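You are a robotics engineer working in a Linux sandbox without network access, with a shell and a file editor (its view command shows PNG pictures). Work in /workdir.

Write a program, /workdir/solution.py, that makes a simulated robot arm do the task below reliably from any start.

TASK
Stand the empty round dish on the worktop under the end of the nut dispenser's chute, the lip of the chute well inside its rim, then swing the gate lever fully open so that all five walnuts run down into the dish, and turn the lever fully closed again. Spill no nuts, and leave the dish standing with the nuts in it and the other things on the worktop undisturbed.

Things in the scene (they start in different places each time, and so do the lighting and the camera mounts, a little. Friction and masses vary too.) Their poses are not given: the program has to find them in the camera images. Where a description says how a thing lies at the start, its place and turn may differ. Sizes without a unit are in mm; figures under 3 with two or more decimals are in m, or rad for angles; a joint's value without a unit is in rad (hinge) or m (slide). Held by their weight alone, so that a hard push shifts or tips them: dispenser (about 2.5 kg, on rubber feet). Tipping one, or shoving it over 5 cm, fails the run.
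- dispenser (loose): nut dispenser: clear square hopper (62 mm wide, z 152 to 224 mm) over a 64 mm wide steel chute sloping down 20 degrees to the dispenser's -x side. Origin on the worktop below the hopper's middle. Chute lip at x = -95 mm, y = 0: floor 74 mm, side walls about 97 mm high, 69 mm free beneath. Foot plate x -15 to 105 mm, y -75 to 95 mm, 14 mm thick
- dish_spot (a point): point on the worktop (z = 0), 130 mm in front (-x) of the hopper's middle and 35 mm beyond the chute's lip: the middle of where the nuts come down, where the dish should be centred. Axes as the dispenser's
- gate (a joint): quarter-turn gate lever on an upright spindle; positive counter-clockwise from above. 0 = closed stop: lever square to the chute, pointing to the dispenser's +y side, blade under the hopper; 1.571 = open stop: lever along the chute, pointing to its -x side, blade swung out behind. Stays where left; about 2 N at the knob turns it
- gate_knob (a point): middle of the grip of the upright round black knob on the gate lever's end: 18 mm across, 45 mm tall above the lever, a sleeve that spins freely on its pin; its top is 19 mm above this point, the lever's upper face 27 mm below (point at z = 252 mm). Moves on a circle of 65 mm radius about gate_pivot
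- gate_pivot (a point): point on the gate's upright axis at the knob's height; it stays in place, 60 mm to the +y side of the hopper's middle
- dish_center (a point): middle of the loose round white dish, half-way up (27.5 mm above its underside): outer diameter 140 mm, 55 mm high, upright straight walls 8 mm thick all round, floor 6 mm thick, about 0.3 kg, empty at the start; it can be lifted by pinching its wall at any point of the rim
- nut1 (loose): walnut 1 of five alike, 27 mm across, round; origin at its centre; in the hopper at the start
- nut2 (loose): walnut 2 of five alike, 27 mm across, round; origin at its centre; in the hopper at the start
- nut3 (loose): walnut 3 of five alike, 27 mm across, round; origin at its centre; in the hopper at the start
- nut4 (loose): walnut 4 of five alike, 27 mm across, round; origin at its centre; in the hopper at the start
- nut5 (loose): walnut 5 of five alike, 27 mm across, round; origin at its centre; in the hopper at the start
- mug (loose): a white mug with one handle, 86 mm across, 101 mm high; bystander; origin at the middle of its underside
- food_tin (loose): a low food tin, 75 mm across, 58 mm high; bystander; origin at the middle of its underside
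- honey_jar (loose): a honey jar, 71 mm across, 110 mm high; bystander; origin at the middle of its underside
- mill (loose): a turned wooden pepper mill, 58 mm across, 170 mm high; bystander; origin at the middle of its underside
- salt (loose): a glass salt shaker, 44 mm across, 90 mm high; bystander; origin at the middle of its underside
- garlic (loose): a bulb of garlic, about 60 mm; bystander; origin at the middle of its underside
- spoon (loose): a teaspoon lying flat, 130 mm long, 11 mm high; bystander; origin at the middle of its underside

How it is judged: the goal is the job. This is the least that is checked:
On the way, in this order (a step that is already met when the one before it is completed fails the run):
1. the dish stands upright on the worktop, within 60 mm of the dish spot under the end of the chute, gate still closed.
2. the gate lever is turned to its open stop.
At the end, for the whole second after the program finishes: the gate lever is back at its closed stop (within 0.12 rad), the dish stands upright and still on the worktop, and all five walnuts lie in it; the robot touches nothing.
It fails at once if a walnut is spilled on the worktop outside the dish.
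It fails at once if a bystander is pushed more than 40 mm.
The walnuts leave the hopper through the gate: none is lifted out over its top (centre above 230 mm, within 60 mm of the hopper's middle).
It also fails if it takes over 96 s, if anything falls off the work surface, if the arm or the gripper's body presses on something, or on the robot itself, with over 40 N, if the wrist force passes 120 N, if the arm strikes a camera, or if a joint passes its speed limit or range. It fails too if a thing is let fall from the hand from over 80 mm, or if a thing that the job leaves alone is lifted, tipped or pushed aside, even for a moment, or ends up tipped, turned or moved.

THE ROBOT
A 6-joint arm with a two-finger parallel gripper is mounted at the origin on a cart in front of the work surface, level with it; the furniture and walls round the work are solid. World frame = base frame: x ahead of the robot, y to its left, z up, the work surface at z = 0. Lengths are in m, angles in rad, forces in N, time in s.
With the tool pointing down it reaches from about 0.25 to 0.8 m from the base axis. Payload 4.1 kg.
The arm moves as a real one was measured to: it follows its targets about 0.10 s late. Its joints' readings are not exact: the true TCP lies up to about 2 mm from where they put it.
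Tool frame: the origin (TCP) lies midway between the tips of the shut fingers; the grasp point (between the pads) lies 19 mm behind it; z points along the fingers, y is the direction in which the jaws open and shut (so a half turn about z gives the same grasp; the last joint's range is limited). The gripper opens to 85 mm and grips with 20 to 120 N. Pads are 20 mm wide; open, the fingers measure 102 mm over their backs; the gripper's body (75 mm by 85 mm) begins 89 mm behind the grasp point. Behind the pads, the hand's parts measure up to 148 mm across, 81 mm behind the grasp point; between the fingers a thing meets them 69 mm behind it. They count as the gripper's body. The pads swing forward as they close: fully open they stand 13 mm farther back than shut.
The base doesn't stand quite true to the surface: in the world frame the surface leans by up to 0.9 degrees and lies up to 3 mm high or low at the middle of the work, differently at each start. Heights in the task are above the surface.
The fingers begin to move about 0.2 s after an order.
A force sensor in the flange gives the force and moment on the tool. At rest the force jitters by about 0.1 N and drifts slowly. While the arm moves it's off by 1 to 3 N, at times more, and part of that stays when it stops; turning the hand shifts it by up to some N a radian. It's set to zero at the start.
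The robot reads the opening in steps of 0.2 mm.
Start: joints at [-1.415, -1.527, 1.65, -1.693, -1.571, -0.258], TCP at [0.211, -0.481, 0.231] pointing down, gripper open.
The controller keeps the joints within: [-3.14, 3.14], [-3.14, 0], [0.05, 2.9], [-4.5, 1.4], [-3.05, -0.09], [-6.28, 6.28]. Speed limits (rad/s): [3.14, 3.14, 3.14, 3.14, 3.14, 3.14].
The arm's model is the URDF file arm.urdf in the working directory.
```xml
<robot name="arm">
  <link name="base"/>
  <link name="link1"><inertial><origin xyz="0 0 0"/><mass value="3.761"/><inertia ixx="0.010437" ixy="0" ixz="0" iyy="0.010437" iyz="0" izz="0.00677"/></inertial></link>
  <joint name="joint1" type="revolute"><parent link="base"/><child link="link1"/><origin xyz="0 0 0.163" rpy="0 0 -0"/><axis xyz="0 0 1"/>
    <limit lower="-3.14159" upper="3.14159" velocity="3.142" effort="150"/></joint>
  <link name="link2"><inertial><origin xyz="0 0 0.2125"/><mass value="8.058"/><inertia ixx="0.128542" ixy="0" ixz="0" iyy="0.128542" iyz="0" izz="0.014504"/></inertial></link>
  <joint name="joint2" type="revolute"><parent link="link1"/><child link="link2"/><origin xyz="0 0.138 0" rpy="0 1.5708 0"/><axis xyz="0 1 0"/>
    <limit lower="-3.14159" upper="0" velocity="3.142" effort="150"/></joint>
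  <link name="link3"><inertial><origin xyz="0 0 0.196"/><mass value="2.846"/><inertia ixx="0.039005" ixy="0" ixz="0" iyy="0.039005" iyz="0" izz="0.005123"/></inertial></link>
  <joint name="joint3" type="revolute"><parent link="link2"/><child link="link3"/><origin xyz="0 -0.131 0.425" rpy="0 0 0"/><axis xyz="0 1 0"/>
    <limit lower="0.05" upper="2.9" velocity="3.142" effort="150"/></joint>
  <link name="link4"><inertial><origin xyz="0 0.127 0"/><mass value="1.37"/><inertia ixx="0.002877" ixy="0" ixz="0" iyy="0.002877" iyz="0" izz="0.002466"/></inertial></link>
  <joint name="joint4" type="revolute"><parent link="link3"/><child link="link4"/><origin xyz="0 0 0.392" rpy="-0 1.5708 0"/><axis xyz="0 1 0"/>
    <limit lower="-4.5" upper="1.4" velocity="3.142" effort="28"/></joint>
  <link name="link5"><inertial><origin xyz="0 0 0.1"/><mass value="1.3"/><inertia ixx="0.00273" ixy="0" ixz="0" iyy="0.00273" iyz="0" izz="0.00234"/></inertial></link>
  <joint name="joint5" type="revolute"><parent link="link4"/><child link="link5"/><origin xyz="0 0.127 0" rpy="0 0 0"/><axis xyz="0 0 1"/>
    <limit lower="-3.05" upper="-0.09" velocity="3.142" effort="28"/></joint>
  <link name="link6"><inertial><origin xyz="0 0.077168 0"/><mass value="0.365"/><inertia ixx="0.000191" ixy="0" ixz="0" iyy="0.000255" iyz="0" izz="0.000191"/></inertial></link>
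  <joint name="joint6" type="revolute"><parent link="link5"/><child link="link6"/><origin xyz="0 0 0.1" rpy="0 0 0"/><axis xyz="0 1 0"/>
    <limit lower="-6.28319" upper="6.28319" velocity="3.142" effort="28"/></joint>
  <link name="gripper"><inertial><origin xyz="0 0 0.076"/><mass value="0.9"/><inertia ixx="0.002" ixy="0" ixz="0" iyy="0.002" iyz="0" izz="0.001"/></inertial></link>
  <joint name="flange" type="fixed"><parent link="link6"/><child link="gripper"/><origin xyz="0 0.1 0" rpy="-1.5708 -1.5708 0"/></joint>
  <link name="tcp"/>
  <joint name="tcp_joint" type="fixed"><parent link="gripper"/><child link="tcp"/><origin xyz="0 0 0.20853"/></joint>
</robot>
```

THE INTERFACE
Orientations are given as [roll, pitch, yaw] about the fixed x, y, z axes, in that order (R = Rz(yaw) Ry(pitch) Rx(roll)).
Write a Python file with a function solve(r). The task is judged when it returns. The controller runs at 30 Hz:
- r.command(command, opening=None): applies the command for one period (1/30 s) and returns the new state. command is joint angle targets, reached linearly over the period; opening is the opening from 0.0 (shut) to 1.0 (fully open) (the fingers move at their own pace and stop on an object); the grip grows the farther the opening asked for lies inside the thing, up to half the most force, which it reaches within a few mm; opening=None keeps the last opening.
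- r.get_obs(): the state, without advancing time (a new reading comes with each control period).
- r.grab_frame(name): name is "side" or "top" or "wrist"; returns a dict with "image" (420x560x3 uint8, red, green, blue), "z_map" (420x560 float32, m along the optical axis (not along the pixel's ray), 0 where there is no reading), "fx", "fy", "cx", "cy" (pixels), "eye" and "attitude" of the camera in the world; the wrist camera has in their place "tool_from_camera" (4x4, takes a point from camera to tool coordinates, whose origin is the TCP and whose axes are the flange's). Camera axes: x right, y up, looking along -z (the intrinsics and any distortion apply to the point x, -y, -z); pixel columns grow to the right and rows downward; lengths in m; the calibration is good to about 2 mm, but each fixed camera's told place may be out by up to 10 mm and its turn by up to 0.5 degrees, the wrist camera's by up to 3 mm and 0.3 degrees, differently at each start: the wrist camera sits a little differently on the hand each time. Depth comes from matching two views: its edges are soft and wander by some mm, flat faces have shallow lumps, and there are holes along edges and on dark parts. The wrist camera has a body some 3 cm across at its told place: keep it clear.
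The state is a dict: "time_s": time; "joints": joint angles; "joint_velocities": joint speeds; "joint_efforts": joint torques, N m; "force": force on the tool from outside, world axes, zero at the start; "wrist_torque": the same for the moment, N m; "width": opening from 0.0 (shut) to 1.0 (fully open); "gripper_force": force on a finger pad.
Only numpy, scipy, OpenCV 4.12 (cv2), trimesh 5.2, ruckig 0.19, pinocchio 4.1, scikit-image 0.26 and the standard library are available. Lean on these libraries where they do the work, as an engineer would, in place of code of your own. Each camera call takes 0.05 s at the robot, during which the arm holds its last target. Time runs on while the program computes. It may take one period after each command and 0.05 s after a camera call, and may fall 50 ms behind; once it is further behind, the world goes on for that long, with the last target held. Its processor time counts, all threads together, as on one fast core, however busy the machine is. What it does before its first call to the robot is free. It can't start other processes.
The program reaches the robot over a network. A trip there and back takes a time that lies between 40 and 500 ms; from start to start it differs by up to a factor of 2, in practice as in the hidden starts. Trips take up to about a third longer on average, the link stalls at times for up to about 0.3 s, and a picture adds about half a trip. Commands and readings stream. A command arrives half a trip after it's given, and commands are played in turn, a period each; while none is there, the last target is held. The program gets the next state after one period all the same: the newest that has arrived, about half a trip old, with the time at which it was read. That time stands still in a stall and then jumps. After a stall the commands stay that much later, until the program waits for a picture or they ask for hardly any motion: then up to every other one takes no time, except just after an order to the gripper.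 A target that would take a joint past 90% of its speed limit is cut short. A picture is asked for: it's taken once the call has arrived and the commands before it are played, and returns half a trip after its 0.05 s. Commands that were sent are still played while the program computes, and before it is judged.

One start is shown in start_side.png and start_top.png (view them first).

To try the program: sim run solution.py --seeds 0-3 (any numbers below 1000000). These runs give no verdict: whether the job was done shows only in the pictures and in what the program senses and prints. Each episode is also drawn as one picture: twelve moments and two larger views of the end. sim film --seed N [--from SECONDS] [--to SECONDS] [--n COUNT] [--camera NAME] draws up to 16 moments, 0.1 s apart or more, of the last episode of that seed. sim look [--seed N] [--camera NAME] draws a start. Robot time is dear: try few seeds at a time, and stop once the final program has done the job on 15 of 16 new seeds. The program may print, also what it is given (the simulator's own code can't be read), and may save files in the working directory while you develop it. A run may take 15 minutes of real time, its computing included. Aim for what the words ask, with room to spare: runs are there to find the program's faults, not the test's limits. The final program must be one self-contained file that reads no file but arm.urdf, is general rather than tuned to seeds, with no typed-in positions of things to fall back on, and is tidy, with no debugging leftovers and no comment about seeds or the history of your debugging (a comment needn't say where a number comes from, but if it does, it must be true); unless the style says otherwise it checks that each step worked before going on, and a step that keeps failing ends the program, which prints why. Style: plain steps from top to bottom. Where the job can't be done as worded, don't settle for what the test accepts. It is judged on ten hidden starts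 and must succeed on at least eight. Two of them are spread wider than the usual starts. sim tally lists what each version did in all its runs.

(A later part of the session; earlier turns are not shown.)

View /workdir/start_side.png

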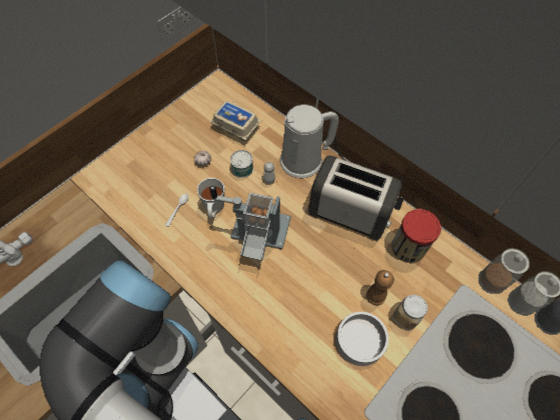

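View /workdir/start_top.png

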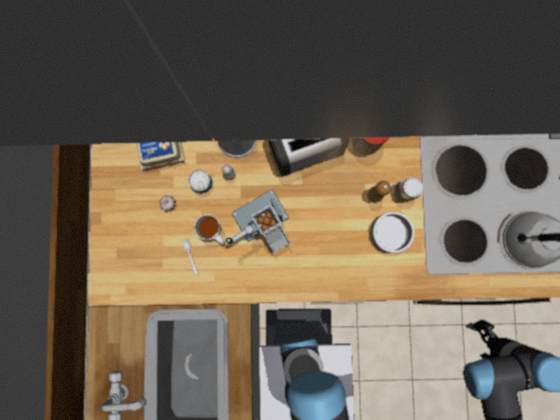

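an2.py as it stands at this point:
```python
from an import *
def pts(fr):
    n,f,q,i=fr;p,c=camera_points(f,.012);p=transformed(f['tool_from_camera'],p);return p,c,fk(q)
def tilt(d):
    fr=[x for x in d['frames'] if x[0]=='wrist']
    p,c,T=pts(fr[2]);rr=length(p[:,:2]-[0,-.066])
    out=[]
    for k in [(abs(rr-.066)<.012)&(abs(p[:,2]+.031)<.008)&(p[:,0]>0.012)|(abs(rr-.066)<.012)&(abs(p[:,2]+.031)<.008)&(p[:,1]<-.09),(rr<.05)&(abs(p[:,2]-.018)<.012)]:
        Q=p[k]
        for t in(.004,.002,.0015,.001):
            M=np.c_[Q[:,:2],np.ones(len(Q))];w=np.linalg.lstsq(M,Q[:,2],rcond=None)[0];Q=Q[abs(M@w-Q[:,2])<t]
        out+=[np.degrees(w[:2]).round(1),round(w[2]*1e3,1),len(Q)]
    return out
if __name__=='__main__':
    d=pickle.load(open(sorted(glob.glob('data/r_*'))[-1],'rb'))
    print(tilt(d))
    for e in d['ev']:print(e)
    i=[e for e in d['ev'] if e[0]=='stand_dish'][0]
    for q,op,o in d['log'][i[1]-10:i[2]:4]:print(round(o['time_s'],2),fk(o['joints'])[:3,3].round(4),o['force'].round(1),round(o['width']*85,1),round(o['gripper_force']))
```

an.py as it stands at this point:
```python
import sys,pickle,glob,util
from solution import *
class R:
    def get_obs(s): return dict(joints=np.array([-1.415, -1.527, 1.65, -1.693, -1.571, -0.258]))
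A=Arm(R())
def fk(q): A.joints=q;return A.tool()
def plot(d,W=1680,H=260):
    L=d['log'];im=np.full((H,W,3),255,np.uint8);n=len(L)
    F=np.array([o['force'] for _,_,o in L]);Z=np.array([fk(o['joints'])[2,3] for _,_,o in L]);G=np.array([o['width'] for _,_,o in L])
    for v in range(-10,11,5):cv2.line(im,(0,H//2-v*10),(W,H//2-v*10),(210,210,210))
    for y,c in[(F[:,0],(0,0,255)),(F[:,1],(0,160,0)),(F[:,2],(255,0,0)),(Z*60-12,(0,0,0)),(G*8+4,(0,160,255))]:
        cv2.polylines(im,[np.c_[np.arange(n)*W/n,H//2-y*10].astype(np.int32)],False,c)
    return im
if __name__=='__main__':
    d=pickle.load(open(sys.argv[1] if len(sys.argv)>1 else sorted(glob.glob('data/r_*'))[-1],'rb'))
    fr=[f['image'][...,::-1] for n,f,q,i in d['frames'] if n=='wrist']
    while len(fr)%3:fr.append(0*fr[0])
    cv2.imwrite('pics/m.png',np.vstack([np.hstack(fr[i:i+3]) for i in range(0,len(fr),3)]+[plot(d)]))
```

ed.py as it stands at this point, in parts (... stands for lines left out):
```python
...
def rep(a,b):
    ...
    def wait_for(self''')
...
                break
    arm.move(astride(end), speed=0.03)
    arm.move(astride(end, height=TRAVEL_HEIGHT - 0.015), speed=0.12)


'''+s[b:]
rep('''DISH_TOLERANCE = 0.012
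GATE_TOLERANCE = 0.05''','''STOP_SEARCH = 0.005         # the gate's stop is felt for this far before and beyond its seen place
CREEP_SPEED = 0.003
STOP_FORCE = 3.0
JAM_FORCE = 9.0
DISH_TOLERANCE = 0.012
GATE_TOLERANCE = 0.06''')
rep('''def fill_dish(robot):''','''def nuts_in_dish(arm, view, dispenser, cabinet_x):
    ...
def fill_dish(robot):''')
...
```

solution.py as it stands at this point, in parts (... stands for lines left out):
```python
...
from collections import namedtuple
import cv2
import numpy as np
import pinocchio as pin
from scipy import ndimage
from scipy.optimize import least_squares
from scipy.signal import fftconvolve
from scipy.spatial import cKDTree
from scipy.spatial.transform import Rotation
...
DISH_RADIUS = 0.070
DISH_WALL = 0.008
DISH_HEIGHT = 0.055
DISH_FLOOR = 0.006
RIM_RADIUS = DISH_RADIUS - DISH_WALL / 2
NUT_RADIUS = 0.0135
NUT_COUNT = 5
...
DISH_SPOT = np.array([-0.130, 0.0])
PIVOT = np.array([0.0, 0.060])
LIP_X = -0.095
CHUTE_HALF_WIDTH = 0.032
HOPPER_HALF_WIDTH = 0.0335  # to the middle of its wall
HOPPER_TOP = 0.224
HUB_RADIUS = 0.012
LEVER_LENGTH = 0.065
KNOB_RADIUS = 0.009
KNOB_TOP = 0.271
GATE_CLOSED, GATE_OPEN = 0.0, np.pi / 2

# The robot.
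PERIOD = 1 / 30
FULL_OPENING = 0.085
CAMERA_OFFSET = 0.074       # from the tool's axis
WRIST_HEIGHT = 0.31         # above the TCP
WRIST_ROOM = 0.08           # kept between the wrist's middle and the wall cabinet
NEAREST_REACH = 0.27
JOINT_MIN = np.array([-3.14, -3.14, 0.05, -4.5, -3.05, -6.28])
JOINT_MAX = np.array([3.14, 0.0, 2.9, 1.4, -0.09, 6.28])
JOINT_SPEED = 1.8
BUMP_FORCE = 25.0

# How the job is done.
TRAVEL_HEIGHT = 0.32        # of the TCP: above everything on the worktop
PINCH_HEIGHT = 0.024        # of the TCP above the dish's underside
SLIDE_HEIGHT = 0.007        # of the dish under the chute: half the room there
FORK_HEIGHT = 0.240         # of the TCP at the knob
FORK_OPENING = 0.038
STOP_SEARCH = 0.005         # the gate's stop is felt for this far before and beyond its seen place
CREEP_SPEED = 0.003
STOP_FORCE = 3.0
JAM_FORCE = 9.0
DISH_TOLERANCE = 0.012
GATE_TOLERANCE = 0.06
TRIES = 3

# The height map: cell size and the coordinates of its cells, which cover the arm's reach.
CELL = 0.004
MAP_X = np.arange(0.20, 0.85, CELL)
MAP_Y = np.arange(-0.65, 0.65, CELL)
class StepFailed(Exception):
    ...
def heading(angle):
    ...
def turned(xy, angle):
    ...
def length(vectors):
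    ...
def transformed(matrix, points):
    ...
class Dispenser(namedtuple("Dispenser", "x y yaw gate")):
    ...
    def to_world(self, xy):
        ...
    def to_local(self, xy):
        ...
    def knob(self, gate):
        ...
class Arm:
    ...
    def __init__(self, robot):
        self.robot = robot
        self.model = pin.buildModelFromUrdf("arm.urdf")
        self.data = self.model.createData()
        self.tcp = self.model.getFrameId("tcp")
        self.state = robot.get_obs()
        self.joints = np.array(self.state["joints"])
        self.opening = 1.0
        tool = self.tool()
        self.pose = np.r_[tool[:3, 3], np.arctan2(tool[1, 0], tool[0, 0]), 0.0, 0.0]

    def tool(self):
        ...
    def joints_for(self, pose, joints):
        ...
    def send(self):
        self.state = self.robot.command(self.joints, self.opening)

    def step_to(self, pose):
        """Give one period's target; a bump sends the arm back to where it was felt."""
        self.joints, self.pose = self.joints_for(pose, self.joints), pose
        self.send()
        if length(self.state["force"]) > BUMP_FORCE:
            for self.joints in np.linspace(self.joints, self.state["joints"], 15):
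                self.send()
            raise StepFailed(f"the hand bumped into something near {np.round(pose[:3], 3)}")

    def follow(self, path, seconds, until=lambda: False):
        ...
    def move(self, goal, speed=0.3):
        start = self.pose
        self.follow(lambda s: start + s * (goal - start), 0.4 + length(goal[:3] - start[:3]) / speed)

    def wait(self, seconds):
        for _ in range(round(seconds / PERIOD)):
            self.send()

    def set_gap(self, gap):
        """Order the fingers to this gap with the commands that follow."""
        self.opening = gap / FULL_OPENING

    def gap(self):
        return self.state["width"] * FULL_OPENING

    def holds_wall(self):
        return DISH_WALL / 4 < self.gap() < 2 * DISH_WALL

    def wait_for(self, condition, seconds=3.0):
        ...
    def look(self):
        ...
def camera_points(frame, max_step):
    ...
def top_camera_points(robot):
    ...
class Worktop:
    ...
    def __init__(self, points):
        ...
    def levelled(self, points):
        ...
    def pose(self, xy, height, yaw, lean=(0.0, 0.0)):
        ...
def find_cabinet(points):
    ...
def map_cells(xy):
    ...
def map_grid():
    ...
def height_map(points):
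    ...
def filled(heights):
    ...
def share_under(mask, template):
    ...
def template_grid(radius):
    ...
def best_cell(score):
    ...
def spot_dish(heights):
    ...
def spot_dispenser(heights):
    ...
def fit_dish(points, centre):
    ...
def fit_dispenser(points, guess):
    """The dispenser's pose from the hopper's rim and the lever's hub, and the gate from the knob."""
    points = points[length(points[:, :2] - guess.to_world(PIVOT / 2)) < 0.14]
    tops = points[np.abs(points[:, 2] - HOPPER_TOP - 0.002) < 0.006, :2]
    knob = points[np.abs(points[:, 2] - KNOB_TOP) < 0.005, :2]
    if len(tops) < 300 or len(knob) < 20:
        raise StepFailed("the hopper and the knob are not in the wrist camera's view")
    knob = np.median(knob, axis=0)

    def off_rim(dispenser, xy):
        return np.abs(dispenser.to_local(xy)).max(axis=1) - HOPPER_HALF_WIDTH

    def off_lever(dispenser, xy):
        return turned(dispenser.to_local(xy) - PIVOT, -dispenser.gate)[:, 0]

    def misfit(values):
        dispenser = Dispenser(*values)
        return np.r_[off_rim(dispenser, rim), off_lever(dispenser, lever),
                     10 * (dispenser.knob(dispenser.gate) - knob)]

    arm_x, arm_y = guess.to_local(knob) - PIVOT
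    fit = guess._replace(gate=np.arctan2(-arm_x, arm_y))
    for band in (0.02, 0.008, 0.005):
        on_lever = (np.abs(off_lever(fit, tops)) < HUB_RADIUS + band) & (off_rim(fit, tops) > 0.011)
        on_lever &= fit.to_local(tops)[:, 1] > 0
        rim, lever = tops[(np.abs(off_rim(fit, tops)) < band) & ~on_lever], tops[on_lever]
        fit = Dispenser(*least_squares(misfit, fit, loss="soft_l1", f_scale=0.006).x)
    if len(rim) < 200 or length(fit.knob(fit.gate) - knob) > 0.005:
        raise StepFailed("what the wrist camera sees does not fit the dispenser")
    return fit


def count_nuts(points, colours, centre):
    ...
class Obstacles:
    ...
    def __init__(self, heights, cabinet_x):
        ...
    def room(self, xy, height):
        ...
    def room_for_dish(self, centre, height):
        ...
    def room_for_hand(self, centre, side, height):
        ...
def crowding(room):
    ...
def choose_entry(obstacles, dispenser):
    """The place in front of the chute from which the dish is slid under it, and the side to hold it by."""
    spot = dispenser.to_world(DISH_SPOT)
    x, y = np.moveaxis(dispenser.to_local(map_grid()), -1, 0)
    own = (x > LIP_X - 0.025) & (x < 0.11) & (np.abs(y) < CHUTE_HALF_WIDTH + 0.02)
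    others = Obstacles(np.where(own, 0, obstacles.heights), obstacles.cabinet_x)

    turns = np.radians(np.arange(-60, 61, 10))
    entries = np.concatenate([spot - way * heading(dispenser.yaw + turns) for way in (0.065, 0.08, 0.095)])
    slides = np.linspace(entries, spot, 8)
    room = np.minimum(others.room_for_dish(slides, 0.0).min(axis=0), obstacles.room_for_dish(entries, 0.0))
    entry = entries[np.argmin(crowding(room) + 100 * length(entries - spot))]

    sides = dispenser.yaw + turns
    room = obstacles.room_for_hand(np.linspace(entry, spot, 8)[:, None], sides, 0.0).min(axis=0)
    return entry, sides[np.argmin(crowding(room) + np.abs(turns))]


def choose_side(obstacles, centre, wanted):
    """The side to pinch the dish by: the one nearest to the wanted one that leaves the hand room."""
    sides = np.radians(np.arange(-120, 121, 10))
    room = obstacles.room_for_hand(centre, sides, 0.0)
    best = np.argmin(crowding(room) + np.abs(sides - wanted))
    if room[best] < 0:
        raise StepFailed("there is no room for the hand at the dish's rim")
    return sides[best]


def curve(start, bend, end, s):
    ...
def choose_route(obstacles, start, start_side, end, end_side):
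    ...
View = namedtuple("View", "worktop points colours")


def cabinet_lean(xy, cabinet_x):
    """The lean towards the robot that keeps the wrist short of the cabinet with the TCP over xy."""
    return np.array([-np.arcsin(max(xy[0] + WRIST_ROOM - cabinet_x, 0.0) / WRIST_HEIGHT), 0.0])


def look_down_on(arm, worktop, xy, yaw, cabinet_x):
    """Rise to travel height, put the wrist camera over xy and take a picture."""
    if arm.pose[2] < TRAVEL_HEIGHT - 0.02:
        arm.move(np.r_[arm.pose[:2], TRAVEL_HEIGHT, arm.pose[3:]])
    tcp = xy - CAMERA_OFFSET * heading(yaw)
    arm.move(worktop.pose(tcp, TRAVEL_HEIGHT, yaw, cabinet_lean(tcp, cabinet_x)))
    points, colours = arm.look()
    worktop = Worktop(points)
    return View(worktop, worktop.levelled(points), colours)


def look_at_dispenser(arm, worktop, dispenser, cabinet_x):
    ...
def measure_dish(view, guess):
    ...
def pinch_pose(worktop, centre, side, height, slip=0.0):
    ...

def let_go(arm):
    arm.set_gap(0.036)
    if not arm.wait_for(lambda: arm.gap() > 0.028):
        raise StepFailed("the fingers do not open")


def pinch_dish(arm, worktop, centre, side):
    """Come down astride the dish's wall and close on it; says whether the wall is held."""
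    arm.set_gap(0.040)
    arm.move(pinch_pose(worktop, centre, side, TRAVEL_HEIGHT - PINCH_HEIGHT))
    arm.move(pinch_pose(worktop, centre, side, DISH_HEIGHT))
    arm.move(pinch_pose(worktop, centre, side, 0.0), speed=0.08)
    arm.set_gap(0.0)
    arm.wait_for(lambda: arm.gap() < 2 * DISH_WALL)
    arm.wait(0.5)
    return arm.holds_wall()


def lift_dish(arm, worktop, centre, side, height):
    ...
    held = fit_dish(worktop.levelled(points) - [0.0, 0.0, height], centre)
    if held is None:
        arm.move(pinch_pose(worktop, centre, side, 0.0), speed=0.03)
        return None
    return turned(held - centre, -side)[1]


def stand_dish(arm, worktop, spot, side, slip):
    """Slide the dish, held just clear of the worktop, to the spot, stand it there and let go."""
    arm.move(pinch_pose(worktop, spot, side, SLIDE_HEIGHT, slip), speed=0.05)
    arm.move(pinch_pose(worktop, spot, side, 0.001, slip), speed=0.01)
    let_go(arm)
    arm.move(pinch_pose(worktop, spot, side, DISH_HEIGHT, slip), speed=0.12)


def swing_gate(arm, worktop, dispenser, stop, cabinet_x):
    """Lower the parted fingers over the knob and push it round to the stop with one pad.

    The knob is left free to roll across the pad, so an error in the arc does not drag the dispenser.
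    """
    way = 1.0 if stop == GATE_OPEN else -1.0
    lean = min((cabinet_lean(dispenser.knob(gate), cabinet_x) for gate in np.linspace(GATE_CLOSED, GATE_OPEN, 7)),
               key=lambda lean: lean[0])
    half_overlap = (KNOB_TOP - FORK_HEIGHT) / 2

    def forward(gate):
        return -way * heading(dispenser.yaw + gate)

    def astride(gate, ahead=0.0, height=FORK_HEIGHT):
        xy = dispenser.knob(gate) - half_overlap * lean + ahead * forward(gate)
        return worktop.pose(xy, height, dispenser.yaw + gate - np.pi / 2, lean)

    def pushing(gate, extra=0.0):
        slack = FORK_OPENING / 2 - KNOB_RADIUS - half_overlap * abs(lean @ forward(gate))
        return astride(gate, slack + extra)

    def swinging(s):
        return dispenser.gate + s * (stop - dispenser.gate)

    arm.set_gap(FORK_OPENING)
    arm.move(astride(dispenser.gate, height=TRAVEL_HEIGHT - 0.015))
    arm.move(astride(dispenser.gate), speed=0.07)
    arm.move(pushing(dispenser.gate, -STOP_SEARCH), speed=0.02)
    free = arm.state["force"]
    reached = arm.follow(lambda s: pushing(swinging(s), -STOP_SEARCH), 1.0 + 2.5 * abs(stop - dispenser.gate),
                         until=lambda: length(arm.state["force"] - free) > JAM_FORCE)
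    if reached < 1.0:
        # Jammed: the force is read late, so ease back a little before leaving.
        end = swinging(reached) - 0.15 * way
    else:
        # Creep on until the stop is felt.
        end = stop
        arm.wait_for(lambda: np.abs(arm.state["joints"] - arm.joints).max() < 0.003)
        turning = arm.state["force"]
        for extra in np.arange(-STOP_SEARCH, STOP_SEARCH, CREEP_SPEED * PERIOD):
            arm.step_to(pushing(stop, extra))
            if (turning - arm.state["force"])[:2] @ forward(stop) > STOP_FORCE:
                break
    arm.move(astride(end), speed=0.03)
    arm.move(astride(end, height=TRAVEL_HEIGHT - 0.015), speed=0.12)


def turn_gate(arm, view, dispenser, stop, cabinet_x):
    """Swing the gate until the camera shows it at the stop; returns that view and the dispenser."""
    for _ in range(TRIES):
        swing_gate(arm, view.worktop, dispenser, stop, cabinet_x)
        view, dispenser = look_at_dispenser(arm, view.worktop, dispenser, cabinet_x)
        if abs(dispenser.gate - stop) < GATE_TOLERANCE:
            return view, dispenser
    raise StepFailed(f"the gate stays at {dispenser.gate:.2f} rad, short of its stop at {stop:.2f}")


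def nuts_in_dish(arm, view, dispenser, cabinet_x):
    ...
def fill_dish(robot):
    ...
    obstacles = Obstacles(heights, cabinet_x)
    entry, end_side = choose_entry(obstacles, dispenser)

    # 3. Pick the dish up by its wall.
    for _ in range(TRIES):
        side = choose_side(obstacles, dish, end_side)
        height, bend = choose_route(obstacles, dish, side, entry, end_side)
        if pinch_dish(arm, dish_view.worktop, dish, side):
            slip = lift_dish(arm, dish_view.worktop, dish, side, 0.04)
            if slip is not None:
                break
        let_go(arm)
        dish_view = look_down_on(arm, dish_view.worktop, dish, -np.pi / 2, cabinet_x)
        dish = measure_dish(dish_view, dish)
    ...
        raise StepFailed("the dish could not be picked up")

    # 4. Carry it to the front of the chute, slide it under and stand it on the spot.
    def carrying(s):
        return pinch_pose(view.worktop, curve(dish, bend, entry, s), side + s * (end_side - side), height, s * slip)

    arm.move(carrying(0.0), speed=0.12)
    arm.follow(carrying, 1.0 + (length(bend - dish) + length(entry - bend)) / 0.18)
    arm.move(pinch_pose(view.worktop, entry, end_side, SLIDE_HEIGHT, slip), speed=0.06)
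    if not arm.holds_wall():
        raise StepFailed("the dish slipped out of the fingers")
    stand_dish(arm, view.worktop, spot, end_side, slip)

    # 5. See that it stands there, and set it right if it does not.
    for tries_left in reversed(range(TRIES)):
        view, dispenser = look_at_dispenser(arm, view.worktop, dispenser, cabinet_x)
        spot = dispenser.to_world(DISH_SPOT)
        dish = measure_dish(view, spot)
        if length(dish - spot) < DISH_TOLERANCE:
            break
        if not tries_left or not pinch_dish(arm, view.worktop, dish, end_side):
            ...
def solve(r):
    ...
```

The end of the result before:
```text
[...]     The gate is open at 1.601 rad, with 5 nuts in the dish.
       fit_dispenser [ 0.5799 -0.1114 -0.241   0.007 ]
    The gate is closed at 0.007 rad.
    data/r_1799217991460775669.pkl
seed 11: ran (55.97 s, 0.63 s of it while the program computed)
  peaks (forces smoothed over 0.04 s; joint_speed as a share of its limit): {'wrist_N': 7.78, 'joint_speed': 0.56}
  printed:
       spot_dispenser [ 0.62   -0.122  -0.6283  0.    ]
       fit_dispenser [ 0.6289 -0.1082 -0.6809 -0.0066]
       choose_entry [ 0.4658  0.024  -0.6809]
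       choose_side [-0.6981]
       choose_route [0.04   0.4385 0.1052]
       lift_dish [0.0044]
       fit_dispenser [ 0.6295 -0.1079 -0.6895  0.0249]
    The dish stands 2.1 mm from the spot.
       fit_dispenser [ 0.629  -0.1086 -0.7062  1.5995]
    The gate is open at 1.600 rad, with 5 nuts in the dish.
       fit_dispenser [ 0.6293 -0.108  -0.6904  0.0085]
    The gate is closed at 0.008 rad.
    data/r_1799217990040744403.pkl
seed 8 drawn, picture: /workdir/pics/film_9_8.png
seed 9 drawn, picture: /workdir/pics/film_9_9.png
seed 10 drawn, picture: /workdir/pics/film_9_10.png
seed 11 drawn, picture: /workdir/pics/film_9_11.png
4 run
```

```bash
cd /workdir; cat > an3.py <<'E'
from an2 import *
# per run: first view, last view, force trace; clearance of the carried dish from the wrist clouds
rows=[]
for fn in sys.argv[1:]:
    d=pickle.load(open(fn,'rb'));fr=[x for x in d['frames'] if x[0]=='wrist'];ev=d['ev']
    P=[]
    for x in fr[:2]:
        p,c,T=pts(x);p=p[p[:,2]>0.02];p=transformed(T,p);w=Worktop(p);P.append(w.levelled(p))
        if x is fr[0]:w0=w
    P=np.concatenate(P);dish=[e for e in ev if e[0]=='fit_dish'][0][3];P=P[(P[:,2]>.007)&(length(P[:,:2]-dish)>.078)][::2]
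    msg=''
    try:
        i0=[e for e in ev if e[0]=='lift_dish'][-1];i1=[e for e in ev if e[0]=='stand_dish'][0];best=9
        for q,_,o in d['log'][i0[1]:i1[2]-40:4]:
            c=w0.levelled((fk(q)@[i0[3],-.066,.024,1])[None,:3])[0]
            k=(P[:,2]>c[2])&(P[:,2]<c[2]+.055);best=min(best,np.sort(length(P[k,:2]-c[:2]))[5]-.07)
        F=np.array([o['force'] for _,_,o in d['log'][i0[2]:i1[2]-40]])
        L=d['log'];lag=np.median([np.argmin([np.abs(L[j][0]-L[i][2]['joints']).max() for j in range(i,i-40,-1)]) for i in range(50,80)])
        msg='clear %.0f mm  carryF %.1f  lag %d tilt %s'%(best*1e3,length(F[:,:2]).max(),lag,tilt(d)[3])
    except Exception as e:msg=repr(e)
    print(fn,msg)
    im=[fr[0][1]['image'],fr[-1][1]['image']]
    tops=[x[1]['image'] for x in d['frames'] if x[0]=='top']
    r=[cv2.resize(i[:315,:,::-1],(400,225)) for i in im]
    if len(tops)>1:r.append(cv2.resize(cv2.absdiff(tops[0],tops[-1])[120:320,110:466]*2,(400,225)))
    rows.append(np.hstack(r+[plot(d,700,225)]))
cv2.imwrite('pics/m.png',np.vstack(rows))
E
python an3.py $(ls -t data/r_* | head -4)
```

View /workdir/pics/m.png

```text
data/r_1799217999943709489.pkl clear 44 mm  carryF 2.5  lag 16 tilt [-0.1 -0.4]
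data/r_1799217996204279706.pkl clear 31 mm  carryF 1.7  lag 9 tilt [ 0.1 -0.4]
data/r_1799217991460775669.pkl clear 20 mm  carryF 2.7  lag 12 tilt [ 0.2 -0.3]
data/r_1799217990040744403.pkl clear 25 mm  carryF 3.0  lag 11 tilt [ 0.2 -0.6]
```

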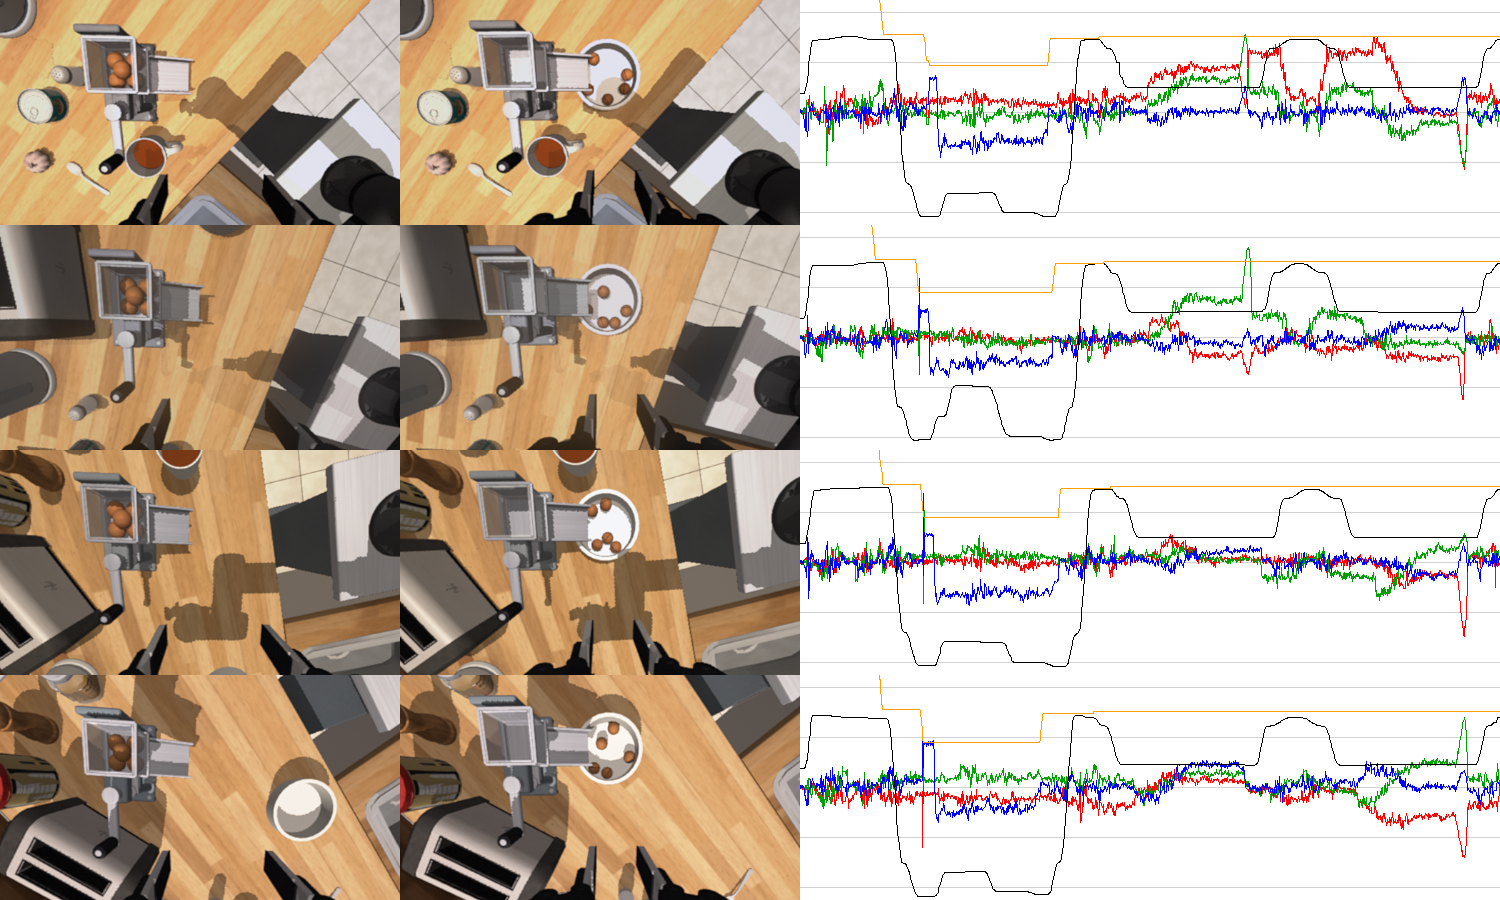

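```bash
cd /workdir; cat > an4.py <<'E'
from an2 import *
for fn in sys.argv[1:]:
    d=pickle.load(open(fn,'rb'));ev=d['ev'];L=d['log'];msg=fn[-10:]
    for k,e in enumerate(ev):
        if e[0]!='swing_gate':continue
        dp=Dispenser(*[x for x in ev[:k] if x[0]=='fit_dispenser'][-1][3])
        way=1 if dp.gate<.8 else -1;stop=GATE_OPEN if way>0 else 0;fw=-way*heading(dp.yaw+stop)
        C=np.array([fk(l[0])[:2,3]@fw for l in L[e[1]:e[2]]]);S=np.array([fk(l[2]['joints'])[:2,3]@fw for l in L[e[1]:e[2]]]);F=np.array([-l[2]['force'][:2]@fw for l in L[e[1]:e[2]]])
        m=np.argmax(C);dC=np.diff(C);j=m-1
        while abs(dC[j]-1e-4)>2e-5:j-=1
        while abs(dC[j]-1e-4)<2e-5:j-=1
        f=F[j:m+40]-F[j];c=np.nonzero(f>1.5)[0]
        msg+=' | way %d contact %s end %.1f peak %.1f'%(way,'%.1f'%((S[j+c[0]]-C[j])*1e3-5) if len(c) else None,(C[m]-C[j])*1e3-5,f.max())
    print(msg)
E
python an4.py $(ls -t data/r_* | head -4)
```

```text
709489.pkl | way 1 contact 3.0 end 4.5 peak 6.1 | way -1 contact 1.0 end 2.8 peak 7.4
279706.pkl | way 1 contact 2.3 end 3.9 peak 5.3 | way -1 contact 4.0 end 4.9 peak 4.4
775669.pkl | way 1 contact None end 4.9 peak 0.2 | way -1 contact -0.2 end 1.5 peak 6.7
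744403.pkl | way 1 contact None end 4.9 peak 0.3 | way -1 contact 3.0 end 4.8 peak 6.3
```

```bash
cd /workdir; cat > ed.py <<'E'
s=open('solution.py').read()
def rep(a,b,n=1):
    global s
    assert s.count(a)==n,(s.count(a),a)
    s=s.replace(a,b)
rep("STOP_SEARCH = 0.005         # the gate's stop is felt for this far before and beyond its seen place\n",
"CREEP_FROM = -0.003         # the gate's stop is felt for between these distances from its seen place\nCREEP_TO = 0.010\n")
rep("np.arange(-STOP_SEARCH, STOP_SEARCH,","np.arange(CREEP_FROM, CREEP_TO,")
rep("-STOP_SEARCH","CREEP_FROM",2)
rep("JAM_FORCE = 9.0","JAM_FORCE = 11.0")
rep("GATE_TOLERANCE = 0.06","GATE_TOLERANCE = 0.05")
rep("NEAREST_REACH = 0.27","NEAREST_REACH = 0.25")
rep("if abs(dispenser.gate - stop) < GATE_TOLERANCE:","if abs(np.clip(dispenser.gate, GATE_CLOSED, GATE_OPEN) - stop) < GATE_TOLERANCE:")
rep('''    knob = points[np.abs(points[:, 2] - KNOB_TOP) < 0.005, :2]
''','''    knob = points[np.abs(points[:, 2] - KNOB_TOP) < 0.005, :2]
    knob = knob[length(knob - guess.to_world(PIVOT)) < LEVER_LENGTH + 0.045]
''')
rep('''def look_down_on(arm, worktop, xy, yaw, cabinet_x):
    """Rise to travel height, put the wrist camera over xy and take a picture."""
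    if arm.pose[2] < TRAVEL_HEIGHT - 0.02:
        arm.move(np.r_[arm.pose[:2], TRAVEL_HEIGHT, arm.pose[3:]])
    tcp = xy - CAMERA_OFFSET * heading(yaw)
    arm.move(worktop.pose(tcp, TRAVEL_HEIGHT, yaw, cabinet_lean(tcp, cabinet_x)))
''','''def travel_to(arm, worktop, xy, yaw, cabinet_x):
    """Rise to travel height, then bring the TCP over xy."""
    if arm.pose[2] < KNOB_TOP + 0.02:
        arm.move(np.r_[arm.pose[:2], TRAVEL_HEIGHT, arm.pose[3], cabinet_lean(arm.pose, cabinet_x)])
    arm.move(worktop.pose(xy, TRAVEL_HEIGHT, yaw, cabinet_lean(xy, cabinet_x)))


def look_down_on(arm, worktop, xy, yaw, cabinet_x):
    """Put the wrist camera over xy, or as near as the arm folds, and take a picture."""
    tcp = xy - CAMERA_OFFSET * heading(yaw)
    travel_to(arm, worktop, tcp * max(1.0, (NEAREST_REACH + 0.04) / length(tcp)), yaw, cabinet_x)
''')
rep('''def pinch_dish(arm, worktop, centre, side):''','''def pinch_dish(arm, worktop, centre, side, cabinet_x):''')
rep('''    arm.set_gap(0.040)
    arm.move(pinch_pose(worktop, centre, side, TRAVEL_HEIGHT - PINCH_HEIGHT))
''','''    travel_to(arm, worktop, centre - RIM_RADIUS * heading(side), side - np.pi / 2, cabinet_x)
''')
rep("pinch_dish(arm, dish_view.worktop, dish, side)","pinch_dish(arm, dish_view.worktop, dish, side, cabinet_x)")
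rep("pinch_dish(arm, view.worktop, dish, end_side)","pinch_dish(arm, view.worktop, dish, end_side, cabinet_x)")
rep("    arm.set_gap(FORK_OPENING)\n","")
rep("    arm.set_gap(0.036)\n    if not arm.wait_for(lambda: arm.gap() > 0.028):","    arm.set_gap(FINGER_GAP)\n    if not arm.wait_for(lambda: arm.gap() > FINGER_GAP - 0.008):")
rep("FORK_OPENING = 0.038\n","FINGER_GAP = 0.038          # whenever the dish is not held\n")
rep("FORK_OPENING","FINGER_GAP")
rep("self.opening = 1.0","self.gap_wanted = FINGER_GAP")
rep("self.robot.command(self.joints, self.opening)","self.robot.command(self.joints, self.gap_wanted / FULL_OPENING)")
rep('''    def set_gap(self, gap):
        """Order the fingers to this gap with the commands that follow."""
        self.opening = gap / FULL_OPENING

''','')
rep("arm.set_gap(FINGER_GAP)","arm.gap_wanted = FINGER_GAP")
rep("arm.set_gap(0.0)","arm.gap_wanted = 0.0")
rep("height=TRAVEL_HEIGHT - 0.015","height=TRAVEL_HEIGHT",2)
rep('''            for self.joints in np.linspace(self.joints, self.state["joints"], 15):
                self.send()''','''            for joints in np.linspace(self.joints, self.state["joints"], 15):
                self.joints = joints
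                self.send()''')
rep('''    arm.follow(carrying, 1.0 + (length(bend - dish) + length(entry - bend)) / 0.18)''','''    arm.follow(carrying, 1.0 + (length(bend - dish) + length(entry - bend)) / 0.15)''')
open('solution.py','w').write(s)
E
python ed.py
cat > an5.py <<'E'
from an2 import *
import solution as S
bc=S.best_cell;sc=[]
def b(x):
    m,c=bc(x);y=x.copy();y[length(map_grid()-c)<.06]=-9;sc.append((m,y.max()));return m,c
S.best_cell=b
class Rr:
    def __init__(s,f):s.f=f
    def grab_frame(s,n):return s.f
for fn in sys.argv[1:]:
    d=pickle.load(open(fn,'rb'));P=top_camera_points(Rr(d['frames'][0][1]));H=filled(height_map(Worktop(P).levelled(P)))
    sc.clear();spot_dish(H);a=sc[0];sc.clear();spot_dispenser(H);msg='dish %.2f/%.2f disp %.2f/%.2f'%(*a,*np.max(sc,0))
    dp=Dispenser(*[e for e in d['ev'] if e[0]=='fit_dispenser'][0][3])
    for k,x in enumerate([x for x in d['frames'] if x[0]=='wrist']):
        if k in(1,2):continue
        p,c,T=pts(x);c=c[p[:,2]>.01];p=transformed(T,p[p[:,2]>.01]);p=Worktop(p).levelled(p);n=length(p[:,:2]-dp.to_world(PIVOT))<.11
        msg+=' | k%d t%d'%((n&(abs(p[:,2]-KNOB_TOP)<.005)).sum(),(n&(abs(p[:,2]-.226)<.006)).sum())
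        if k>2:
            ce=fit_dish(p,dp.to_world(DISH_SPOT));msg+=' n%d'%count_nuts(p,c,ce)
            m=(length(p[:,:2]-ce)<.055);rb=c[:,0]/(c[:,2]+1.);msg+=' rb %.2f/%.2f'%(np.median(rb[m&(abs(p[:,2]-.006)<.003)]),np.median(rb[m&(abs(p[:,2]-.03)<.004)]) if k>3 else 0)
    print(msg)
E
python an5.py data/r_*; cat solution.py dbg_tail.py | sed "s/^    fn='data/    spy.grab_frame('top')\n&/" > dbg.py; sim run dbg.py --seeds 12-13 | grep -v 'fit_disp'
```

```text
dish 0.98/0.15 disp 0.93/0.46 | k232 t2643 | k231 t2925 n0 rb 1.00/0.00 | k287 t2730 n5 rb 1.00/2.42 | k225 t2919 n4 rb 1.00/2.41
dish 0.92/0.12 disp 0.94/0.44 | k265 t2705 | k243 t2903 n0 rb 1.04/0.00 | k210 t2754 n5 rb 1.05/2.52 | k243 t2883 n5 rb 1.05/2.52
dish 0.99/0.11 disp 1.00/0.46 | k229 t2825 | k239 t2858 n0 rb 0.98/0.00 | k278 t2722 n5 rb 0.98/2.60 | k220 t2898 n5 rb 0.98/2.60
dish 0.91/0.15 disp 0.98/0.44 | k235 t2779 | k244 t2885 n0 rb 1.00/0.00 | k272 t2692 n5 rb 1.00/2.06 | k234 t2922 n5 rb 1.00/2.05
dish 0.98/0.11 disp 0.99/0.44 | k219 t2738 | k216 t2984 n0 rb 0.95/0.00 | k305 t2863 n4 rb 0.95/2.76 | k270 t1751 n5 rb 0.95/2.75 | k234 t2949 n5 rb 0.95/2.75
seed 12: ran (59.62 s, 0.57 s of it while the program computed)
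  peaks (forces smoothed over 0.04 s; joint_speed as a share of its limit): {'wrist_N': 7.68, 'joint_speed': 0.55}
  printed:
       spot_dispenser [0.548  0.19   0.4189 0.    ]
       choose_entry [0.3531 0.0895 0.8734]
       choose_side [-0.1745]
       choose_route [ 0.04    0.469  -0.1412]
       lift_dish [0.0052]
    The dish stands 3.3 mm from the spot.
    The gate is open at 1.604 rad, with 5 nuts in the dish.
    The gate is closed at -0.017 rad.
    data/r_1799218282014851178.pkl
seed 13: ran (57.78 s, 0.53 s of it while the program computed)
  peaks (forces smoothed over 0.04 s; joint_speed as a share of its limit): {'wrist_N': 8.22, 'joint_speed': 0.56}
  printed:
       spot_dispenser [ 0.608   0.05   -0.2094  0.    ]
       choose_entry [ 0.385   0.0947 -0.2215]
       choose_side [0.3491]
       choose_route [0.04   0.3949 0.115 ]
       lift_dish [-0.0045]
    The dish stands 1.7 mm from the spot.
    The gate is open at 1.597 rad, with 5 nuts in the dish.
    The gate is closed at -0.004 rad.
    data/r_1799218276429912293.pkl
seed 12 drawn, picture: /workdir/pics/film_11_12.png
seed 13 drawn, picture: /workdir/pics/film_11_13.png
2 run
```

```bash
cd /workdir; F=$(ls -t data/r_* | head -2); python an4.py $F; python an3.py $F
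cat solution.py > flt.py; cat >> flt.py <<'E'

_p,_s,_g=pinch_dish,stand_dish,swing_gate;N={'p':0,'s':0,'g':0}
def pinch_dish(arm,w,c,side,cx):
    N['p']+=1
    x=_p(arm,w,c+(0.035*heading(side) if N['p']==1 else 0),side,cx);print('pinch',x,arm.state['time_s']);return x
def stand_dish(arm,w,spot,side,slip):
    N['s']+=1
    return _s(arm,w,spot-(0.02*heading(side) if N['s']==1 else 0),side,slip)
def swing_gate(*a):
    global JAM_FORCE
    N['g']+=1;JAM_FORCE=1.5 if N['g']==2 else 11.
    _g(*a);print('swing',a[2].gate,a[0].state['time_s'])
E
sim run flt.py --seeds 7
```

View /workdir/pics/m.png

```text
851178.pkl | way 1 contact -0.4 end 1.6 peak 6.2 | way -1 contact -0.2 end 1.5 peak 5.9
912293.pkl | way 1 contact 0.7 end 2.3 peak 5.8 | way -1 contact 2.6 end 4.1 peak 6.8
data/r_1799218282014851178.pkl clear -2 mm  carryF 1.4  lag 11 tilt [-0.  -0.4]
data/r_1799218276429912293.pkl clear 50 mm  carryF 2.4  lag 10 tilt [-0.2 -0.5]
seed 7: ran (81.5 s, 0.16 s of it while the program computed)
  peaks (forces smoothed over 0.04 s; joint_speed as a share of its limit): {'wrist_N': 7.83, 'joint_speed': 0.56}
  printed:
    pinch False 10.1
    pinch True 17.5833
    pinch True 33.4083
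    The dish stands 1.6 mm from the spot.
    swing -0.0032991604792644534 53.1333
    The gate is open at 1.593 rad, with 5 nuts in the dish.
    swing 1.592910795114558 63.0167
    swing 1.5089233298625404 78.625
    The gate is closed at -0.019 rad.
seed 7 drawn, picture: /workdir/pics/film_12_7.png
1 run
```

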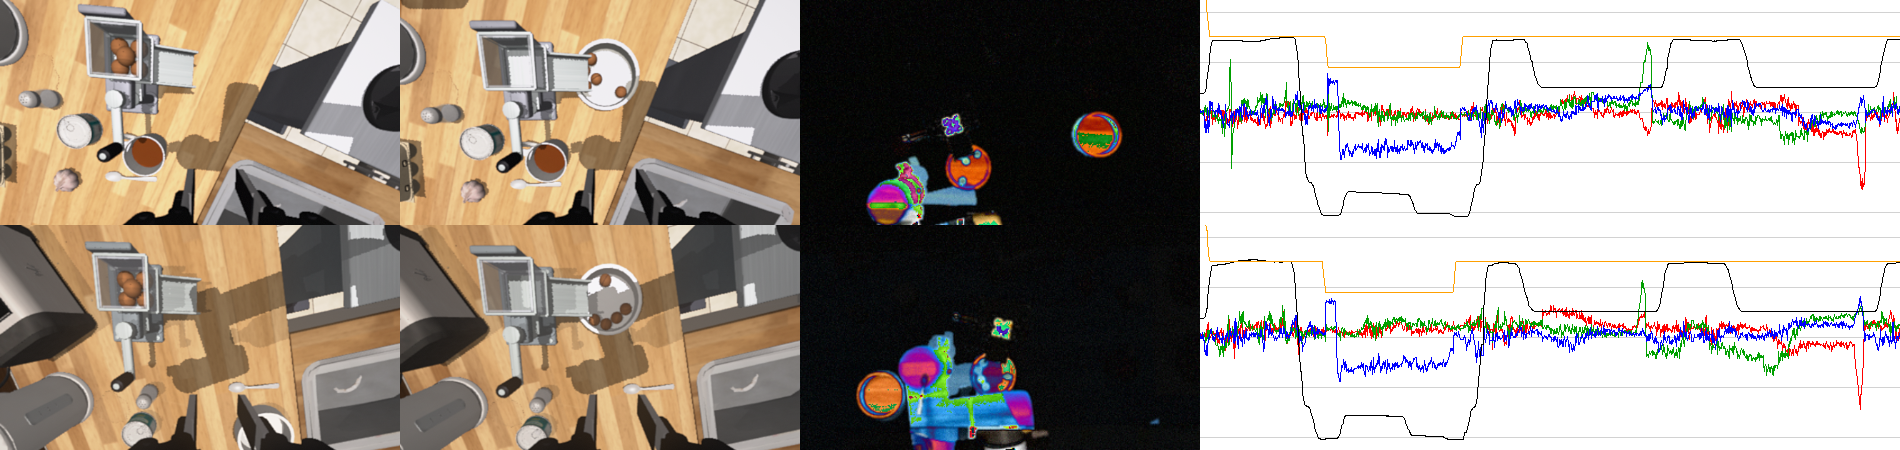

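```bash
cd /workdir; cat > t2.py <<'E'
from an2 import *
d=pickle.load(open('data/r_1799218282014851178.pkl','rb'));fr=[x for x in d['frames'] if x[0]=='wrist'];ev=d['ev']
P=[]
for x in fr[:2]:
    p,c,T=pts(x);p=p[p[:,2]>0.02];p=transformed(T,p);w=Worktop(p);P.append(w.levelled(p))
    if x is fr[0]:w0=w
P=np.concatenate(P);im=util.col(util.hmap(P,(.1,.8),(-.5,.5),.002),-.02,.2)
dish=[e for e in ev if e[0]=='fit_dish'][0][3];P=P[(P[:,2]>.007)&(length(P[:,:2]-dish)>.078)][::2]
i0=[e for e in ev if e[0]=='lift_dish'][-1];i1=[e for e in ev if e[0]=='stand_dish'][0]
for q,_,o in d['log'][i0[1]:i1[2]-40:8]:
    c=w0.levelled((fk(q)@[i0[3],-.066,.024,1])[None,:3])[0]
    k=(P[:,2]>c[2])&(P[:,2]<c[2]+.055);D=length(P[k,:2]-c[:2]);j=np.argsort(D)[5];print(c.round(3),round(D[j]-.07,3),P[k][j].round(3))
    cv2.circle(im,(int((.5-c[1])/.002),int((.8-c[0])/.002)),35,(255,255,255))
cv2.imwrite('pics/m.png',cv2.resize(im,None,fx=2,fy=2,interpolation=0))
E
python t2.py
```

View /workdir/pics/m.png

```text
[ 0.536 -0.281  0.001] 0.044 [ 0.649 -0.269  0.017]
[ 0.536 -0.281  0.011] 0.044 [ 0.648 -0.262  0.014]
[ 0.536 -0.281  0.034] 0.046 [ 0.651 -0.266  0.049]
[ 0.536 -0.281  0.041] 0.046 [ 0.651 -0.266  0.049]
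[ 0.536 -0.281  0.041] 0.046 [ 0.651 -0.266  0.049]
[ 0.536 -0.281  0.041] 0.046 [ 0.651 -0.266  0.049]
[ 0.536 -0.281  0.04 ] 0.046 [ 0.651 -0.266  0.049]
[ 0.535 -0.279  0.04 ] 0.046 [ 0.651 -0.266  0.049]
[ 0.532 -0.272  0.04 ] 0.049 [ 0.651 -0.266  0.049]
[ 0.524 -0.258  0.04 ] 0.056 [ 0.65  -0.267  0.045]
[ 0.513 -0.234  0.04 ] 0.07 [ 0.651 -0.257  0.05 ]
[ 0.497 -0.201  0.04 ] 0.095 [ 0.653 -0.254  0.05 ]
[ 0.477 -0.16   0.04 ] 0.13 [ 0.653 -0.254  0.05 ]
[ 0.454 -0.112  0.04 ] 0.161 [0.468 0.118 0.077]
[ 0.43  -0.062  0.04 ] 0.115 [0.471 0.118 0.077]
[ 0.407 -0.014  0.04 ] 0.076 [0.471 0.118 0.081]
[0.388 0.027 0.04 ] 0.053 [0.467 0.12  0.076]
[0.373 0.057 0.04 ] 0.043 [0.467 0.12  0.076]
[0.365 0.075 0.04 ] 0.042 [0.467 0.119 0.076]
[0.361 0.082 0.04 ] 0.042 [0.467 0.119 0.076]
[0.361 0.083 0.04 ] 0.042 [0.467 0.119 0.076]
[0.361 0.083 0.033] 0.042 [0.468 0.118 0.077]
[0.361 0.083 0.016] 0.137 [0.518 0.218 0.017]
[0.361 0.083 0.007] 0.063 [0.493 0.097 0.008]
[0.361 0.083 0.007] 0.04 [0.468 0.111 0.008]
[0.366 0.086 0.007] 0.035 [0.468 0.111 0.008]
[0.377 0.092 0.007] 0.023 [0.468 0.111 0.008]
[0.393 0.101 0.007] 0.03 [0.493 0.097 0.008]
[0.409 0.111 0.007] 0.015 [0.493 0.097 0.008]
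[0.422 0.118 0.007] 0.004 [0.493 0.097 0.008]
[0.429 0.122 0.007] -0.001 [0.493 0.097 0.008]
[0.43  0.123 0.007] -0.002 [0.493 0.097 0.008]
[0.43  0.123 0.006] -0.002 [0.493 0.097 0.008]
[0.43  0.123 0.004] -0.002 [0.493 0.097 0.008]
[0.43  0.123 0.001] -0.002 [0.493 0.097 0.008]
[0.43  0.123 0.001] -0.002 [0.493 0.097 0.008]
```

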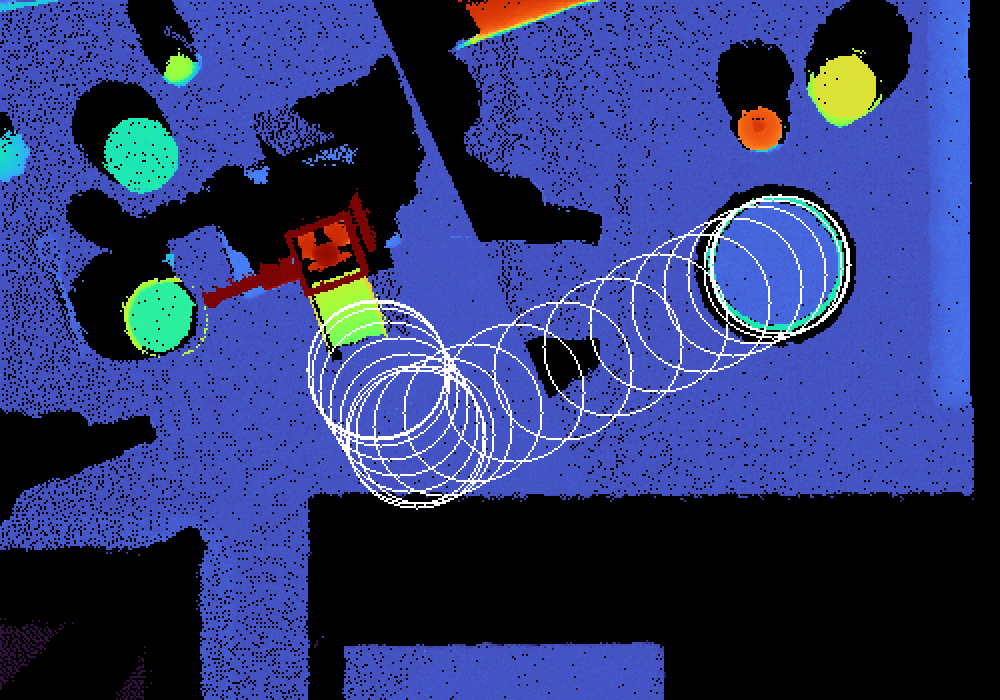

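```bash
cd /workdir; cat > ed.py <<'E'
s=open('solution.py').read()
def rep(a,b,n=1):
    global s
    assert s.count(a)==n,(s.count(a),a)
    s=s.replace(a,b)
rep('''    slides = np.linspace(entries, spot, 8)
    room = np.minimum(others.room_for_dish(slides, 0.0).min(axis=0), obstacles.room_for_dish(entries, 0.0))
    entry = entries[np.argmin(crowding(room) + 100 * length(entries - spot))]
''','''    sliding = crowding(others.room_for_dish(np.linspace(entries, spot, 8), 0.0)).mean(axis=0)
    lowering = crowding(obstacles.room_for_dish(entries, 0.0))
    entry = entries[np.argmin(sliding + lowering + 100 * length(entries - spot))]
''')
rep('''sides, 0.0).min(axis=0)
    return entry, sides[np.argmin(crowding(room) + np.abs(turns))]''','''sides, 0.0)
    return entry, sides[np.argmin(crowding(room).mean(axis=0) + np.abs(turns))]''')
rep("BUMP_FORCE = 25.0","BUMP_FORCE = 30.0")
open('solution.py','w').write(s)
E
python ed.py; cat > kin.py <<'E'
from solution import *
import itertools
class R:
    def __init__(s):s.q=np.array([-1.415,-1.527,1.65,-1.693,-1.571,-0.258]);s.Q=[];s.w=.4
    def get_obs(s):return dict(joints=s.q,force=np.zeros(3),width=s.w)
    def command(s,q,o):s.q=q;s.Q.append(q);s.w=max(o,.07);return s.get_obs()
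g=np.random.default_rng(0);w=Worktop(np.c_[g.uniform(.3,.7,(9000,2)),np.zeros(9000)]);cab=.715
res=[]
for x,y,yaw in itertools.product((.5,.6,.71),(-.28,0,.28),(-1.1,-.5,0,.5,1.1)):
    r=R();a=Arm(r);d=Dispenser(x,y,yaw,0);
    def look(xy,yw):
        t=xy-CAMERA_OFFSET*heading(yw);travel_to(a,w,t*max(1,.29/length(t)),yw,cab)
    try:
        look(d.to_world(DISH_SPOT+[0,.045]),yaw-np.pi/2);dish=np.array([g.choice([.38,.7]),-.35 if y>=0 else .4]);look(dish,-np.pi/2)
        ob=Obstacles(np.zeros((len(MAP_X),len(MAP_Y)),np.float32),cab);ob.heights[map_cells(d.to_world(np.c_[np.linspace(-.1,0,30),np.zeros(30)]))]=.1
        e,es=choose_entry(ob,d);s=choose_side(ob,dish,es);h,b=choose_route(ob,dish,s,e,es);pinch_dish(a,w,dish,s,cab)
        a.move(pinch_pose(w,dish,s,h));a.follow(lambda t:pinch_pose(w,curve(dish,b,e,t),s+t*(es-s),h),3);stand_dish(a,w,d.to_world(DISH_SPOT),es,0)
        for stop in(GATE_OPEN,0.):
            look(d.to_world(DISH_SPOT+[0,.045]),yaw-np.pi/2);swing_gate(a,w,d,stop,cab);d=d._replace(gate=stop)
            look(d.to_world(DISH_SPOT+[0,.045]),yaw-np.pi/2);look(d.to_world(DISH_SPOT+[-.14,0]),yaw-np.pi/2)
    except StepFailed as ex:print(x,y,yaw,dish,ex);continue
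    Q=np.array(r.Q);m=9;mc=9
    for q in Q[::3]:
        a.joints=q;T=a.tool();P=[a.data.oMi[i].translation for i in(4,5,6)]+[(T@[0,0,-z,1])[:3] for z in(.13,.2,.33)]
        dist=lambda p:np.hypot(max(cab-p[0],0),max(.555-p[2],0))
        m=min(m,*[dist(p)-.045 for p in P]);mc=min(mc,dist((T@[.074,-.015,-.188,1])[:3])-.025)
    res.append((m,mc,np.abs(np.diff(Q,axis=0)).max()*30,Q[:,2].max(),len(Q)/30))
    if min(m,mc)<.02:print(x,y,yaw,np.round(res[-1],3))
print(np.min(res,0),np.max(res,0))
E
python kin.py
```

```text
0.6 -0.28 -1.1 [1.9000e-02 3.7000e-02 1.7860e+00 2.0310e+00 5.6733e+01]
0.6 -0.28 -0.5 [1.8000e-02 3.7000e-02 1.7820e+00 2.2840e+00 5.6933e+01]
0.6 0 -1.1 [1.900e-02 7.200e-02 1.794e+00 2.296e+00 5.560e+01]
0.6 0 -0.5 [1.8000e-02 7.0000e-02 1.7950e+00 2.4020e+00 5.4233e+01]
0.6 0.28 -1.1 [1.9000e-02 7.2000e-02 1.7700e+00 2.3830e+00 6.6767e+01]
0.6 0.28 -0.5 [1.8000e-02 3.7000e-02 1.7940e+00 2.2030e+00 5.7667e+01]
0.71 -0.28 -1.1 [1.8000e-02 4.8000e-02 1.7800e+00 1.9410e+00 5.4833e+01]
0.71 -0.28 -0.5 [1.500e-02 3.000e-02 1.751e+00 2.245e+00 5.380e+01]
0.71 -0.28 0 [1.700e-02 2.800e-02 1.782e+00 2.311e+00 5.390e+01]
0.71 -0.28 0.5 [1.800e-02 2.600e-02 1.791e+00 2.306e+00 5.390e+01]
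0.71 0 -1.1 [1.800e-02 4.800e-02 1.797e+00 2.205e+00 5.500e+01]
0.71 0 -0.5 [1.5000e-02 3.0000e-02 1.7770e+00 2.1130e+00 5.3833e+01]
0.71 0 0 [1.7000e-02 2.8000e-02 1.7740e+00 2.2470e+00 5.3967e+01]
0.71 0 0.5 [1.800e-02 2.600e-02 1.780e+00 2.095e+00 5.340e+01]
0.71 0.28 -1.1 [ 0.7  -0.35] the arm cannot reach [0.716 0.492 0.32 ]
0.71 0.28 -0.5 [1.500e-02 3.000e-02 1.675e+00 1.972e+00 6.310e+01]
0.71 0.28 0 [1.700e-02 2.800e-02 1.760e+00 2.329e+00 5.580e+01]
0.71 0.28 0.5 [1.8000e-02 2.6000e-02 1.7660e+00 2.2570e+00 5.5333e+01]
[1.49550983e-02 2.26898137e-02 1.67474572e+00 1.74106140e+00
 5.28000000e+01] [ 0.23522116  0.1980879   1.79836893  2.53814637 66.76666667]
```

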